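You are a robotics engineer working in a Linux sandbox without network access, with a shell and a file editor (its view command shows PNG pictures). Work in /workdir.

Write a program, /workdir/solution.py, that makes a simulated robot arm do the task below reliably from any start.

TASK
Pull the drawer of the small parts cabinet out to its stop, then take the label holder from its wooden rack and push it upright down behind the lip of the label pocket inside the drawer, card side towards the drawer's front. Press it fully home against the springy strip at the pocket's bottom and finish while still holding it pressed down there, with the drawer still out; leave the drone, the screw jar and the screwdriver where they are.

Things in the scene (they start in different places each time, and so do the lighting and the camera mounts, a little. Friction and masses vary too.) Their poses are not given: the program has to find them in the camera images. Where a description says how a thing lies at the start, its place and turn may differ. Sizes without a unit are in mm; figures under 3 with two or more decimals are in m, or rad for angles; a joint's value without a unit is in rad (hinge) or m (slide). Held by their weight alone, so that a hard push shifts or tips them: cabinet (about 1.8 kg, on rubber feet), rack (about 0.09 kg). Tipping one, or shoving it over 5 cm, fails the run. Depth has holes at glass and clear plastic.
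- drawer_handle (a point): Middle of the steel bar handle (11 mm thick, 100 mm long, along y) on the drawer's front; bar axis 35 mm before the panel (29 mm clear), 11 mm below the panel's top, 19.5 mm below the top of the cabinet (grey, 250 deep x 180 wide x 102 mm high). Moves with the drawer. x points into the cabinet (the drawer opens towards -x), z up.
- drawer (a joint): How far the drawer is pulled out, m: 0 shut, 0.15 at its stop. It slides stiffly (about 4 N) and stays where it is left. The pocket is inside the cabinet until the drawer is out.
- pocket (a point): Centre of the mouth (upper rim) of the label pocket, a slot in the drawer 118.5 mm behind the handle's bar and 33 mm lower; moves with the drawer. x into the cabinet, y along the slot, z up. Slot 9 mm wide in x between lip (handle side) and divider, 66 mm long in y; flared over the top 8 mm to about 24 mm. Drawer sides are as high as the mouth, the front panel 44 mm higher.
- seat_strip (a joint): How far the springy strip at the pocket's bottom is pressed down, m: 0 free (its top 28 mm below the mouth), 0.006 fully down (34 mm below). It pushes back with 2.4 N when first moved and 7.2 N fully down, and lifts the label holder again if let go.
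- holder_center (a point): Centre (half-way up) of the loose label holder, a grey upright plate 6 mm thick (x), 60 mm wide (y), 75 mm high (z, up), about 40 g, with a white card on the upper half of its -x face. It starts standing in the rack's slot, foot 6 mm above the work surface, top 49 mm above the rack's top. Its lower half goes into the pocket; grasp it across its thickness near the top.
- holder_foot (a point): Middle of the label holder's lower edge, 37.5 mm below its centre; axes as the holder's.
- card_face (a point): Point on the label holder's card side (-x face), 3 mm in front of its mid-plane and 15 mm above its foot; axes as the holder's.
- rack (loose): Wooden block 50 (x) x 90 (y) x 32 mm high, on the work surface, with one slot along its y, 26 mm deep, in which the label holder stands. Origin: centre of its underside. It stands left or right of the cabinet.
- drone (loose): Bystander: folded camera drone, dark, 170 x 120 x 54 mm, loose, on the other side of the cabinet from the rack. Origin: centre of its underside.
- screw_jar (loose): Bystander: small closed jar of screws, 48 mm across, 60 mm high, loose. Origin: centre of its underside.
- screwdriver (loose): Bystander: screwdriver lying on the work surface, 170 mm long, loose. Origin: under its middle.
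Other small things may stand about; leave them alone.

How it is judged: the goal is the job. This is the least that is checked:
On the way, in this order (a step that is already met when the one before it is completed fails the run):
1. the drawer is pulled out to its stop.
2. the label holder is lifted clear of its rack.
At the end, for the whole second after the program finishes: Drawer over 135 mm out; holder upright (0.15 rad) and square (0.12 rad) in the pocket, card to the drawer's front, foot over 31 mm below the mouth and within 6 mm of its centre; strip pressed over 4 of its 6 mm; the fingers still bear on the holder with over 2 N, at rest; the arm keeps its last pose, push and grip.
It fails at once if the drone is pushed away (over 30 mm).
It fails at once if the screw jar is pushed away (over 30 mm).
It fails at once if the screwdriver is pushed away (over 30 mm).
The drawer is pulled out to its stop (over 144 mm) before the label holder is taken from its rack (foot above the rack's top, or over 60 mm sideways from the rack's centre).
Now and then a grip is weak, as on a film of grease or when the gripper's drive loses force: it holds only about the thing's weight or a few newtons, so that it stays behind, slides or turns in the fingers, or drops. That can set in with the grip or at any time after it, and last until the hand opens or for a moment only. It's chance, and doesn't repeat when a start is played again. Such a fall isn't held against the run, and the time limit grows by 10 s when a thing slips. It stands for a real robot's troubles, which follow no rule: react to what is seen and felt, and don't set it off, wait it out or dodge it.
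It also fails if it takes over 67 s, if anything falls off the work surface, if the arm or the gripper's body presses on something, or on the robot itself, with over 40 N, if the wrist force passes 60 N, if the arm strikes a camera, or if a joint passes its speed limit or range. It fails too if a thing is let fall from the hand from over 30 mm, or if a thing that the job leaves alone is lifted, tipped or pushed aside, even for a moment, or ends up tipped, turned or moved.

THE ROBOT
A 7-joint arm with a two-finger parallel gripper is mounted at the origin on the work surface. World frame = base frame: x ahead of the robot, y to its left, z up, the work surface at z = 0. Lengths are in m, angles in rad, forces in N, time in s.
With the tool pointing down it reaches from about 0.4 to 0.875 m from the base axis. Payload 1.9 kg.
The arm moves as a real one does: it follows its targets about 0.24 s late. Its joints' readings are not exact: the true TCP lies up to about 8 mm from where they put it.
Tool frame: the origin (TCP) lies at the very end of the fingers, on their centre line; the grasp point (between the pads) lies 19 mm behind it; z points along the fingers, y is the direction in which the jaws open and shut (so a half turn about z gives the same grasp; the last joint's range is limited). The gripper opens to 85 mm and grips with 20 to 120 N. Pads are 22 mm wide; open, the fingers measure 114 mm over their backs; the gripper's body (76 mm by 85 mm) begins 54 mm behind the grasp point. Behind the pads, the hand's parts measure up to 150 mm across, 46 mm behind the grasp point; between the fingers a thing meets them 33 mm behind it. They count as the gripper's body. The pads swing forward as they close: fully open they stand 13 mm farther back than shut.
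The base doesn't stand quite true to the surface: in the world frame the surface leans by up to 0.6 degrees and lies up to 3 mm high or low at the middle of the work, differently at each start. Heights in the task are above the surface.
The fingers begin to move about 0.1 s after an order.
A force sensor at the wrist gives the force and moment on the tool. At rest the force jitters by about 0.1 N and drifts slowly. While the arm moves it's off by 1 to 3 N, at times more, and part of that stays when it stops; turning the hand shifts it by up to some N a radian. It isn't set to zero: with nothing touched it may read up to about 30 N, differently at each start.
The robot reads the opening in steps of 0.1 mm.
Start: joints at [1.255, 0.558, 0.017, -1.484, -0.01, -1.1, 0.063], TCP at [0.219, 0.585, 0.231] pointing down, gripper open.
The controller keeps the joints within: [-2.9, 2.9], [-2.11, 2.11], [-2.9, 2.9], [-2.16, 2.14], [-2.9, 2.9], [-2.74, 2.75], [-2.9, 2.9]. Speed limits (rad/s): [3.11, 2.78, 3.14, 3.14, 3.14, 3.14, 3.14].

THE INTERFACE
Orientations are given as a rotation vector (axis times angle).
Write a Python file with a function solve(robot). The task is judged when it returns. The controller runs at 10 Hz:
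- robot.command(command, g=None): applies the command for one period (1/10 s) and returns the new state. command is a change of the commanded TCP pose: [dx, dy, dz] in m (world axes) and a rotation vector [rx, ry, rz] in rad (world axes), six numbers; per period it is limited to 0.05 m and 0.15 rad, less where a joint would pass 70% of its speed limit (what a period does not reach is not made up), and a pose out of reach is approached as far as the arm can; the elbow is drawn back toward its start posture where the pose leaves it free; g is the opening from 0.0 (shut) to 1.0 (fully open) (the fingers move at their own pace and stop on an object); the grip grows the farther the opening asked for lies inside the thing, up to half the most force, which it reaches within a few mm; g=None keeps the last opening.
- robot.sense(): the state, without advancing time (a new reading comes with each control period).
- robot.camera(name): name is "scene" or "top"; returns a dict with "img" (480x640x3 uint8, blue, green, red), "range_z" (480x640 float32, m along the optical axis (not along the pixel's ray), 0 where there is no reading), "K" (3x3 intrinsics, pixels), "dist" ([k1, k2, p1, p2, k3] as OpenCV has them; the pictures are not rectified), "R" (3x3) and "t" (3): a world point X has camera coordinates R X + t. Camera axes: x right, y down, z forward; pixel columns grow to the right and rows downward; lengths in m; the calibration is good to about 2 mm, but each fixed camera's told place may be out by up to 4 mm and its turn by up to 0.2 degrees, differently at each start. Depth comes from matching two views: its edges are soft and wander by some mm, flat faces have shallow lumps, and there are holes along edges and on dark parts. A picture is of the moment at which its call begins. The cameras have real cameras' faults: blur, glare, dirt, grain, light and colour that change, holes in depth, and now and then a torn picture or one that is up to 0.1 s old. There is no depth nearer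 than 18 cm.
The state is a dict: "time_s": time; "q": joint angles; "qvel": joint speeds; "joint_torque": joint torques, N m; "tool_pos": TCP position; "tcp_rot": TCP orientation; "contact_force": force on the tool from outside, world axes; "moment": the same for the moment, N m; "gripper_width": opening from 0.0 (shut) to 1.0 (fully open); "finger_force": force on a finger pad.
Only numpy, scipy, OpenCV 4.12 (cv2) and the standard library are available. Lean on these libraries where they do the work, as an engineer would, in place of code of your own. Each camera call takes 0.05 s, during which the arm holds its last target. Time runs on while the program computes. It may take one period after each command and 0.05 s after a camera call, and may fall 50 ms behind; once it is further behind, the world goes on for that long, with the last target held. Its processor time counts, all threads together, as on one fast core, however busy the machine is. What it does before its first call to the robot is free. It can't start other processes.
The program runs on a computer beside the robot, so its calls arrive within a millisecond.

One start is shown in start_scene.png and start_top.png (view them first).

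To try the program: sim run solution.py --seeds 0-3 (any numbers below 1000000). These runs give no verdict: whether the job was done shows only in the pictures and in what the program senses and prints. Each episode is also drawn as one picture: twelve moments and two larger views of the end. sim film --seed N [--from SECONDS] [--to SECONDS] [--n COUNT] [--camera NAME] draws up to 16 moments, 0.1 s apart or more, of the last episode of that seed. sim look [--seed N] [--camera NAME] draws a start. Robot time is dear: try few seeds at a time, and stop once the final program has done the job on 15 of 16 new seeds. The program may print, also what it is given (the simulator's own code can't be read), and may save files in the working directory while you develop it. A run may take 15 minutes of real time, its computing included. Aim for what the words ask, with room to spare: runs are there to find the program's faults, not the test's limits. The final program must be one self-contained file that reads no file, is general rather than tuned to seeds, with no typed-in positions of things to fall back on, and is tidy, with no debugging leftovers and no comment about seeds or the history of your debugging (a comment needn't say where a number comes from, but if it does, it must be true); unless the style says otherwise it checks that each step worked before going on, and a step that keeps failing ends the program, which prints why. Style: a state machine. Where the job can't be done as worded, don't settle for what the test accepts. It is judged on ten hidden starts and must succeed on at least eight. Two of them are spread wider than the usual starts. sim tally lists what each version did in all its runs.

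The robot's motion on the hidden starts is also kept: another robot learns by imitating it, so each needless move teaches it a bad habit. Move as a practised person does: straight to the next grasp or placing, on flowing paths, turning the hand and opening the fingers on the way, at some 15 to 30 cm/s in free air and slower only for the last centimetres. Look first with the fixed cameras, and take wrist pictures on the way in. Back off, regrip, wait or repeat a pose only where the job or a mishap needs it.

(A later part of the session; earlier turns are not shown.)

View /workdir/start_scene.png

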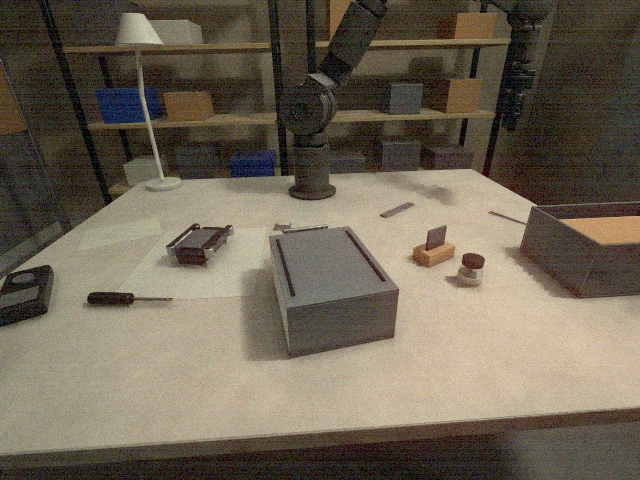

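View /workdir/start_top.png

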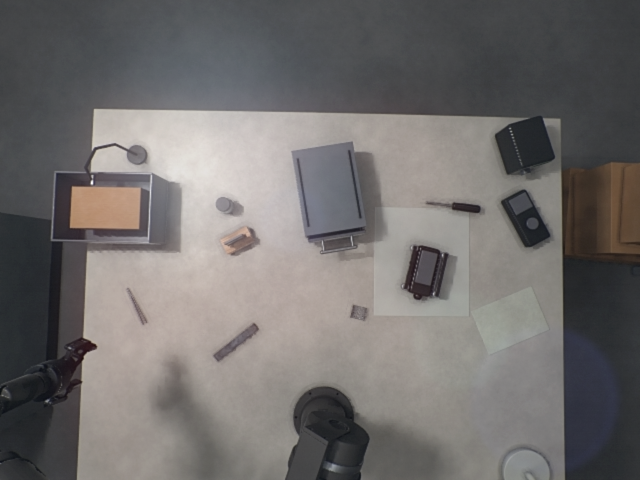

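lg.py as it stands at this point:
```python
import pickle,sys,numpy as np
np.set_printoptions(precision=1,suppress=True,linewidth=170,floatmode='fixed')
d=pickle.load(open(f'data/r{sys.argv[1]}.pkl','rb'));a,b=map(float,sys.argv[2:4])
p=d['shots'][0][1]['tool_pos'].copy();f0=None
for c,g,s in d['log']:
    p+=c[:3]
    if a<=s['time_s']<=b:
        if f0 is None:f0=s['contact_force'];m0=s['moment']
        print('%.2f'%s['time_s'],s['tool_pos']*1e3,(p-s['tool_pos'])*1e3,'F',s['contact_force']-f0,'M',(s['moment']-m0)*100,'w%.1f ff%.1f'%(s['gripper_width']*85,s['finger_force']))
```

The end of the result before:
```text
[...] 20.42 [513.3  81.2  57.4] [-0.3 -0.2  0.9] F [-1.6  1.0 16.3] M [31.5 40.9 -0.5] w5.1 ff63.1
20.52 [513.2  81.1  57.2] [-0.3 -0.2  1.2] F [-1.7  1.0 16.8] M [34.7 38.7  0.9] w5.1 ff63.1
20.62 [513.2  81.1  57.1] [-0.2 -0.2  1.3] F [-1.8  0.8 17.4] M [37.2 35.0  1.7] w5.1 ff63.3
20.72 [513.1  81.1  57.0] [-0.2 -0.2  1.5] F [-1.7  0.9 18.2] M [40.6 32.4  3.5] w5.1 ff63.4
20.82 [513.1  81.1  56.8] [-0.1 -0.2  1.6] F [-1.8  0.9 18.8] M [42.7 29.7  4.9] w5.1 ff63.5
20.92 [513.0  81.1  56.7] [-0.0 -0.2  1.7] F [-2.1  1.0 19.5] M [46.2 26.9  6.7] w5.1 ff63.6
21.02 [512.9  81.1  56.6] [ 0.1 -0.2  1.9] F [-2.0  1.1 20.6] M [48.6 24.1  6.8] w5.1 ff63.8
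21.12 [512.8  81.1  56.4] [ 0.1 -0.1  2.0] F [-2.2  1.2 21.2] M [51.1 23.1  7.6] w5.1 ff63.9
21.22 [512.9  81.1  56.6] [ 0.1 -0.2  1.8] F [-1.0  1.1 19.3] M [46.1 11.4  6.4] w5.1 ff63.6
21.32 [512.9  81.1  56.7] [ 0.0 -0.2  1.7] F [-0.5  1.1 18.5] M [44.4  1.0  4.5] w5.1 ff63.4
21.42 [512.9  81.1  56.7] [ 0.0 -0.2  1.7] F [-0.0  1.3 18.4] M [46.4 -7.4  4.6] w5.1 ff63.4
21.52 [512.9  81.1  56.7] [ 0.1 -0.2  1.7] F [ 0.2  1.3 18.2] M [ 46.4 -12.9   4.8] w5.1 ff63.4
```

```bash
cd /workdir; python3 lg.py 3 16.6 27; python3 - <<'E'
import pickle,numpy as np
np.set_printoptions(precision=2,suppress=True,linewidth=170,floatmode='fixed')
d=pickle.load(open('data/r1.pkl','rb'));L=[l[2] for l in d['log'] if l[2]['time_s']>19]
for a,b in zip(L,L[1:]):print('%.1f'%b['time_s'],(b['q']-a['q'])*1e3,b['joint_torque'][[1,3,5]],b['contact_force'][2].round(1))
E
```

```text
16.68 [479.8  -8.1  66.2] [-0.1 -0.3 -3.3] F [0.0 0.0 0.0] M [0.0 0.0 0.0] w5.6 ff18.5
16.77 [479.9  -8.1  65.2] [-0.2 -0.3 -3.2] F [ 0.2 -0.1 -0.2] M [ 0.9 -0.3  0.5] w5.6 ff18.5
16.88 [479.9  -8.0  64.3] [-0.2 -0.4 -3.2] F [ 0.2  0.4 -0.4] M [ 1.4 -0.4  0.2] w5.6 ff18.5
16.98 [479.9  -8.0  63.4] [-0.2 -0.4 -3.2] F [-0.1  0.4  2.2] M [ 0.9  6.1 -0.3] w5.6 ff18.5
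17.07 [479.9  -8.0  62.5] [-0.2 -0.4 -3.1] F [0.1 0.3 2.2] M [-0.8  4.8  0.0] w5.7 ff18.5
17.18 [479.9  -7.9  61.5] [-0.2 -0.5 -3.1] F [0.4 0.4 1.9] M [-0.4  3.0 -1.0] w5.7 ff18.5
17.27 [479.9  -7.9  60.6] [-0.2 -0.5 -3.0] F [ 0.5 -0.2  1.7] M [ 0.6  1.5 -0.9] w5.7 ff18.5
17.38 [479.9  -7.8  59.6] [-0.2 -0.6 -3.0] F [0.4 0.0 2.1] M [ 0.8  0.9 -0.1] w5.7 ff18.5
17.48 [479.9  -7.8  58.7] [-0.2 -0.6 -3.0] F [0.3 0.1 2.0] M [-0.0  0.4  0.6] w5.7 ff18.5
17.57 [479.9  -7.8  57.8] [-0.2 -0.6 -3.0] F [0.2 0.3 2.0] M [ 0.3 -2.0  0.9] w5.7 ff18.5
17.68 [479.9  -7.8  56.9] [-0.2 -0.6 -3.0] F [ 0.5 -0.2  2.2] M [ 0.4 -2.7  1.0] w5.7 ff18.5
17.77 [479.9  -7.7  56.0] [-0.2 -0.7 -3.0] F [0.8 0.3 1.9] M [ 1.1 -3.9  1.8] w5.7 ff18.5
17.88 [479.9  -7.7  55.1] [-0.2 -0.7 -3.0] F [0.3 0.4 2.9] M [ 0.6 -1.9  1.5] w5.2 ff63.8
17.98 [480.0  -7.7  54.3] [-0.2 -0.7 -3.0] F [0.4 0.2 3.7] M [0.0 1.3 1.9] w5.2 ff63.9
18.07 [480.0  -7.7  53.4] [-0.2 -0.6 -2.9] F [ 0.1 -0.0  4.4] M [-0.6  3.0  1.9] w5.2 ff64.0
18.18 [480.0  -7.7  52.5] [-0.2 -0.7 -0.1] F [ 0.7 -0.6  5.0] M [-3.5 -1.1  2.0] w5.2 ff64.1
18.27 [480.0  -7.8  52.3] [-0.2 -0.5  3.0] F [0.3 1.6 5.5] M [40.0  3.9  2.1] w5.2 ff64.2
18.38 [480.0  -8.0  52.3] [-0.2 -0.4  4.1] F [0.3 2.5 5.4] M [58.1  5.5 -0.2] w5.2 ff64.3
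18.48 [479.8  -8.3  52.5] [ 0.0 -0.1  3.9] F [2.3 1.6 4.7] M [ 40.7 -44.0  -1.2] w5.2 ff64.3
18.57 [478.8  -8.2  53.7] [ 1.0 -0.2  2.7] F [0.3 0.1 0.2] M [-0.1 -0.3 -1.5] w18.5 ff0.0
18.68 [479.0  -8.1  55.2] [1.0 1.7 2.9] F [0.2 0.4 0.2] M [ 1.6 -1.6 -0.9] w24.0 ff0.0
18.77 [478.9  -8.1  56.5] [1.5 5.3 4.9] F [0.3 0.1 0.1] M [ 0.7 -0.6  0.6] w24.0 ff0.0
18.88 [478.3  -7.0  58.1] [2.2 5.6 4.5] F [0.2 0.2 0.2] M [ 0.8 -0.0 -0.1] w24.0 ff0.0
18.98 [477.8  -3.9  59.8] [2.7 2.5 2.8] F [0.3 0.2 0.7] M [ 1.0 -0.6  0.5] w24.0 ff0.0
19.07 [477.6  -1.5  61.1] [2.9 0.0 1.5] F [0.5 0.3 0.4] M [ 2.5 -0.2  0.1] w24.0 ff0.0
19.18 [477.3  -1.3  61.9] [ 3.2 -0.1  0.7] F [ 0.3 -0.1  0.4] M [ 1.0 -0.5  0.7] w24.0 ff0.0
19.27 [478.7  -1.2  62.6] [ 1.8 -0.2 -0.0] F [ 0.2 -0.1  0.8] M [ 0.7 -1.1  0.5] w24.0 ff0.0
19.38 [479.7  -1.1  63.0] [ 0.8 -0.3 -0.4] F [ 0.2 -0.1  0.5] M [ 1.7 -1.3 -0.8] w10.8 ff0.0
19.48 [479.9  -1.2  63.2] [ 0.6 -0.2 -0.6] F [ 0.5 -0.1 -0.0] M [ 0.8 -1.3 -0.1] w5.0 ff60.4
19.57 [480.1  -1.3  63.4] [ 0.4 -0.1 -1.7] F [ 0.4 -0.0 -0.0] M [-0.1 -1.1 -1.1] w5.0 ff60.4
19.68 [480.1  -1.4  63.4] [ 0.4 -0.0 -2.6] F [ 0.4  0.0 -0.0] M [ 0.5 -0.9 -0.1] w5.0 ff60.4
19.77 [480.1  -1.4  63.4] [ 0.4 -0.0 -3.5] F [ 0.4 -0.2  0.1] M [ 1.2 -1.4 -0.1] w5.0 ff60.4
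19.88 [480.1  -1.4  63.4] [ 0.4  0.0 -4.4] F [0.3 0.1 0.1] M [0.4 2.6 0.7] w5.0 ff60.4
19.98 [480.7  -1.5  63.4] [-0.1  0.1 -5.3] F [-3.8  0.7  1.1] M [ 8.8 85.3 -2.7] w5.0 ff60.4
20.07 [481.7  -1.1  63.2] [-1.1 -0.3 -6.0] F [-3.9 -1.4  2.5] M [-36.4  92.8  -7.7] w5.0 ff60.7
20.18 [482.3  -0.3  61.7] [-1.8 -1.1 -5.4] F [-3.8 -1.7  3.8] M [-35.2  91.0  -9.9] w5.0 ff60.9
20.27 [482.6  -0.4  60.1] [-2.0 -1.0 -4.5] F [-4.0 -0.5  5.4] M [-13.2  91.0  -7.3] w5.0 ff61.0
20.38 [482.8  -0.5  58.8] [-2.2 -1.0 -3.7] F [-4.2  0.5  6.4] M [ 4.4 91.8 -7.0] w5.0 ff61.1
20.48 [483.1  -0.5  58.0] [-2.5 -0.9 -3.2] F [-3.9  0.3  6.4] M [ 4.7 91.6 -6.9] w5.0 ff61.8
20.57 [483.3  -0.5  57.5] [-2.7 -0.9 -2.9] F [-3.7 -0.1  1.4] M [-0.6 90.1 -6.3] w5.9 ff14.0
20.68 [483.6  -0.4  57.0] [-3.0 -1.0 -3.3] F [-4.0  0.4  1.3] M [ 6.0 91.4 -6.2] w5.9 ff11.4
20.77 [483.8  -0.7  56.5] [-3.2 -0.7 -3.7] F [-3.0  0.0  1.4] M [ 0.9 73.6 -7.1] w5.9 ff11.1
20.88 [483.5  -1.0  55.5] [-2.9 -0.5 -3.6] F [0.6 0.7 2.2] M [ 7.2 -5.6 -1.6] w5.2 ff64.6
20.98 [483.3  -1.0  54.6] [-2.6 -0.4 -3.6] F [2.0 0.7 2.9] M [  6.0 -35.1  -0.8] w5.2 ff63.0
21.07 [482.6  -1.1  53.6] [-1.9 -0.3 -3.5] F [2.0 0.6 3.9] M [  8.6 -42.2  -0.5] w5.2 ff63.1
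21.18 [482.1  -1.2  52.6] [-1.4 -0.3 -3.3] F [2.7 0.5 4.7] M [  8.8 -51.9  -1.5] w5.2 ff63.2
21.27 [481.7  -1.2  51.7] [-1.1 -0.2 -0.3] F [2.9 0.4 5.4] M [  8.5 -60.9  -0.7] w5.2 ff63.3
21.38 [481.5  -1.2  51.4] [-0.9 -0.2  2.8] F [3.2 0.1 5.8] M [  4.7 -66.3  -1.0] w5.2 ff63.4
21.48 [481.5  -1.2  51.4] [-0.9 -0.2  3.9] F [3.3 0.4 5.9] M [  4.2 -62.9   1.5] w5.2 ff63.4
21.57 [481.4  -1.4  51.4] [-0.7  0.0  3.9] F [2.3 1.9 5.7] M [ 38.3 -49.6  -0.7] w5.2 ff63.5
21.68 [479.9  -1.4  51.6] [0.8 0.0 3.7] F [-0.1  0.0  0.5] M [-0.1  0.3  0.3] w18.5 ff0.0
21.77 [479.8  -1.3  53.0] [ 0.8 -0.1  4.3] F [0.5 0.5 0.5] M [ 0.9 -0.6  0.2] w24.0 ff0.0
21.88 [479.8  -1.2  54.9] [ 0.7 -0.2  6.3] F [0.8 0.3 0.4] M [ 1.4 -0.4  0.1] w24.0 ff0.0
21.98 [479.5  -1.0  57.2] [ 1.0 -0.4  5.4] F [0.2 0.3 0.1] M [ 1.7 -0.1 -0.7] w24.0 ff0.0
22.07 [479.1  -0.8  59.6] [ 1.4 -0.6  3.0] F [0.4 0.3 0.0] M [-0.4 -0.2 -0.3] w24.0 ff0.0
22.18 [478.9  -0.7  61.3] [ 1.6 -0.7  1.3] F [0.4 0.1 0.4] M [ 1.3 -1.4 -0.3] w24.0 ff0.0
22.27 [478.6  -1.6  62.1] [1.9 0.2 0.5] F [0.3 0.2 0.5] M [ 0.8 -0.9  0.4] w24.0 ff0.0
22.38 [478.4  -1.7  62.4] [2.1 0.2 0.2] F [0.4 0.5 0.5] M [ 1.2 -1.4  0.7] w24.0 ff0.0
22.48 [478.4  -1.4  62.6] [ 2.1 -0.1  0.0] F [0.9 0.1 0.5] M [-0.6 -6.5 -0.0] w10.8 ff0.0
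22.57 [478.8  -1.2  62.8] [ 1.7 -0.2 -0.2] F [0.9 0.1 0.3] M [ 0.9 -6.1  0.7] w5.0 ff59.9
22.68 [478.7  -1.2  62.9] [ 1.8 -0.3 -1.2] F [-0.2 -0.1 -0.0] M [ 1.0  2.8 -0.1] w5.0 ff59.9
22.77 [478.8  -1.2  62.9] [ 1.8 -0.3 -2.1] F [ 0.3  0.2 -0.1] M [ 2.3 -1.0 -0.5] w5.0 ff59.9
22.88 [478.8  -1.5  62.9] [ 1.7  0.0 -3.0] F [ 0.5 -0.0 -0.2] M [-0.6 -1.3 -0.5] w5.0 ff59.9
22.98 [479.8  -1.4  63.2] [ 0.7 -0.0 -4.2] F [0.9 0.3 0.2] M [ 0.5 -2.6 -0.4] w5.0 ff59.9
23.07 [480.6  -1.5  63.3] [-0.1  0.1 -5.2] F [-1.5  0.5  0.3] M [ 4.5 51.7 -4.9] w5.0 ff60.2
23.18 [481.0  -1.6  63.0] [-0.4  0.1 -5.8] F [-3.8  0.2  0.9] M [ 4.9 95.8 -4.4] w5.0 ff60.2
23.27 [481.6  -1.6  61.7] [-1.0  0.2 -5.4] F [-3.3 -0.4  3.7] M [-9.0 94.5 -8.0] w5.0 ff60.6
23.38 [482.0  -0.8  60.0] [-1.4 -0.6 -4.5] F [-3.1 -2.4  5.1] M [-46.6  92.3 -10.1] w5.0 ff60.8
23.48 [482.3  -0.8  58.7] [-1.7 -0.6 -3.7] F [-3.4 -1.4  5.9] M [-34.2  91.6  -6.8] w5.0 ff60.9
23.57 [482.5  -0.9  57.8] [-1.9 -0.6 -3.2] F [-3.7 -0.7  6.4] M [-17.1  94.4  -6.0] w5.0 ff61.0
23.68 [482.8  -0.9  57.3] [-2.2 -0.6 -3.0] F [-3.7 -0.5  7.0] M [-15.1  93.6  -4.9] w5.0 ff61.0
23.77 [483.0  -0.9  57.0] [-2.4 -0.6 -2.8] F [-3.7 -0.7  7.4] M [-17.2  92.1  -4.8] w5.0 ff61.1
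23.88 [483.1  -0.8  56.8] [-2.6 -0.6 -2.6] F [-3.9 -0.7  7.6] M [-21.2  93.6  -5.5] w5.0 ff61.1
23.98 [483.3  -0.8  56.6] [-2.7 -0.6 -2.6] F [-3.9 -1.0  7.8] M [-25.1  92.4  -5.0] w5.0 ff61.1
24.07 [483.4  -0.8  56.5] [-2.8 -0.6 -2.7] F [-3.6 -0.8 10.3] M [-23.2  92.5  -6.5] w5.0 ff61.6
24.18 [483.5  -0.8  56.5] [-3.0 -0.6 -0.2] F [-3.7 -1.0 11.4] M [-26.1  91.5  -2.8] w5.0 ff61.8
24.27 [483.6  -0.8  56.5] [-3.0 -0.6 -0.2] F [-3.8 -0.9 11.4] M [-26.4  90.3  -0.1] w5.0 ff61.9
24.38 [483.5  -0.8  56.5] [-3.0 -0.6 -0.2] F [-3.6 -0.9 11.5] M [-24.7  89.7   1.3] w5.0 ff61.9
24.48 [483.6  -0.9  56.5] [-3.0 -0.5 -0.2] F [-3.9  1.2 10.6] M [23.6 94.1 -3.0] w5.0 ff61.8
24.57 [483.6  -1.0  56.5] [-3.0 -0.5 -0.2] F [-3.8  1.4 10.6] M [28.7 90.4  1.1] w5.0 ff61.8
24.68 [483.6  -1.0  56.5] [-3.0 -0.5 -0.2] F [-3.5  1.4 10.4] M [28.6 90.0  2.1] w5.0 ff61.8
24.77 [483.6  -1.0  56.5] [-3.0 -0.5 -0.2] F [-3.5  1.3 10.6] M [29.0 89.3  2.9] w5.0 ff61.8
24.88 [483.6  -1.0  56.5] [-3.0 -0.5 -0.2] F [-3.7  1.2 10.6] M [24.5 90.9  4.2] w5.0 ff61.7
24.98 [483.7  -0.8  56.5] [-3.1 -0.6 -0.2] F [-3.6 -0.7 11.8] M [-17.4  90.2  -5.0] w5.0 ff61.9
25.07 [483.7  -0.8  56.5] [-3.1 -0.6 -0.2] F [-3.8 -0.6 11.8] M [-15.9  93.6  -4.4] w5.0 ff61.9
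25.18 [483.7  -0.8  56.4] [-3.1 -0.6 -0.2] F [-3.9 -0.9 12.1] M [-23.0  92.8  -6.5] w5.0 ff62.0
25.27 [483.7  -0.8  56.4] [-3.2 -0.7 -0.2] F [-3.8 -1.0 12.4] M [-28.4  92.2  -8.3] w5.0 ff62.0
25.38 [483.8  -0.9  56.4] [-3.2 -0.6 -0.1] F [-3.8  0.3 14.4] M [ 3.8 93.1 -4.1] w5.0 ff62.1
25.48 [483.8  -0.9  56.4] [-3.2 -0.6 -0.1] F [-3.8  0.2 15.5] M [ 3.8 93.6 -1.7] w5.0 ff62.3
25.57 [483.8  -0.9  56.4] [-3.2 -0.6 -0.1] F [-4.0  0.2 15.9] M [ 2.0 92.9 -0.6] w5.0 ff62.5
19.1 [-1.74  0.82  2.49 -1.02 -1.98  2.20  1.80] [-26.71  -4.33   2.22] -1.2
19.2 [-1.67  0.91  2.45 -1.13 -1.96  2.35  1.75] [-26.44  -4.39   2.23] -0.2
19.3 [-1.63  0.97  2.37 -1.06 -1.84  2.30  1.65] [-26.48  -4.53   2.26] 0.3
19.4 [-1.55  0.91  2.24 -0.96 -1.81  2.13  1.65] [-26.53  -4.66   2.25] 0.9
19.5 [-1.43  0.69  2.12 -0.92 -1.75  1.86  1.59] [-26.41  -4.77   2.24] 1.6
19.6 [-1.37  0.46  1.98 -0.82 -1.76  1.54  1.57] [-26.25  -4.86   2.27] 2.1
19.7 [-1.27  0.26  1.90 -0.74 -1.72  1.22  1.52] [-26.06  -4.88   2.31] 2.5
19.8 [-1.21  0.08  1.76 -0.65 -1.68  0.98  1.54] [-25.87  -4.91   2.33] 2.7
19.9 [-1.15 -0.02  1.67 -0.60 -1.68  0.80  1.49] [-26.44  -4.97   2.34] 2.9
20.0 [-1.08 -0.02  1.57 -0.47 -1.65  0.54  1.48] [-27.22  -5.38   2.46] 6.5
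20.1 [-1.00 -0.06  1.41 -0.20 -1.63  0.13  1.41] [-29.62  -6.07   2.66] 11.2
20.2 [-0.85 -0.02  1.32 -0.16 -1.63 -0.00  1.49] [-36.82  -6.25   2.40] 12.3
20.3 [-0.78  0.00  1.26 -0.22 -1.61  0.01  1.49] [-42.62  -6.42   2.05] 12.2
20.4 [-0.82 -0.01  1.28 -0.21 -1.57  0.02  1.42] [-47.43  -6.56   1.77] 12.2
20.5 [-0.81  0.00  1.26 -0.21 -1.53 -0.02  1.30] [-51.69  -6.72   1.59] 12.6
20.6 [-0.78 -0.01  1.23 -0.24 -1.45  0.02  1.26] [-55.50  -6.85   1.49] 13.2
20.7 [-0.81 -0.01  1.20 -0.26 -1.43 -0.01  1.18] [-58.27  -6.96   1.38] 14.0
20.8 [-0.78 -0.03  1.19 -0.29 -1.34  0.02  1.16] [-60.49  -7.17   1.43] 14.7
20.9 [-0.76  0.02  1.14 -0.27 -1.32  0.00  1.10] [-62.46  -7.31   1.51] 15.4
21.0 [-0.76 -0.01  1.14 -0.29 -1.24 -0.01  1.10] [-64.25  -7.44   1.60] 16.4
21.1 [-0.74 -0.01  1.09 -0.25 -1.22  0.01  1.08] [-64.89  -7.62   1.74] 17.0
21.2 [-0.75 -0.63  1.09 -0.28 -1.19  0.02  1.11] [-60.95  -7.76   1.85] 15.2
21.3 [-0.74 -0.42  1.06 -0.27 -1.16  0.04  1.08] [-61.55  -7.90   1.94] 14.3
21.4 [-0.71 -0.23  1.03 -0.23 -1.10  0.01  0.96] [-62.09  -8.08   2.05] 14.2
21.5 [-0.68 -0.23  0.98 -0.26 -1.08  0.00  0.98] [-62.06  -8.23   2.16] 14.0
```

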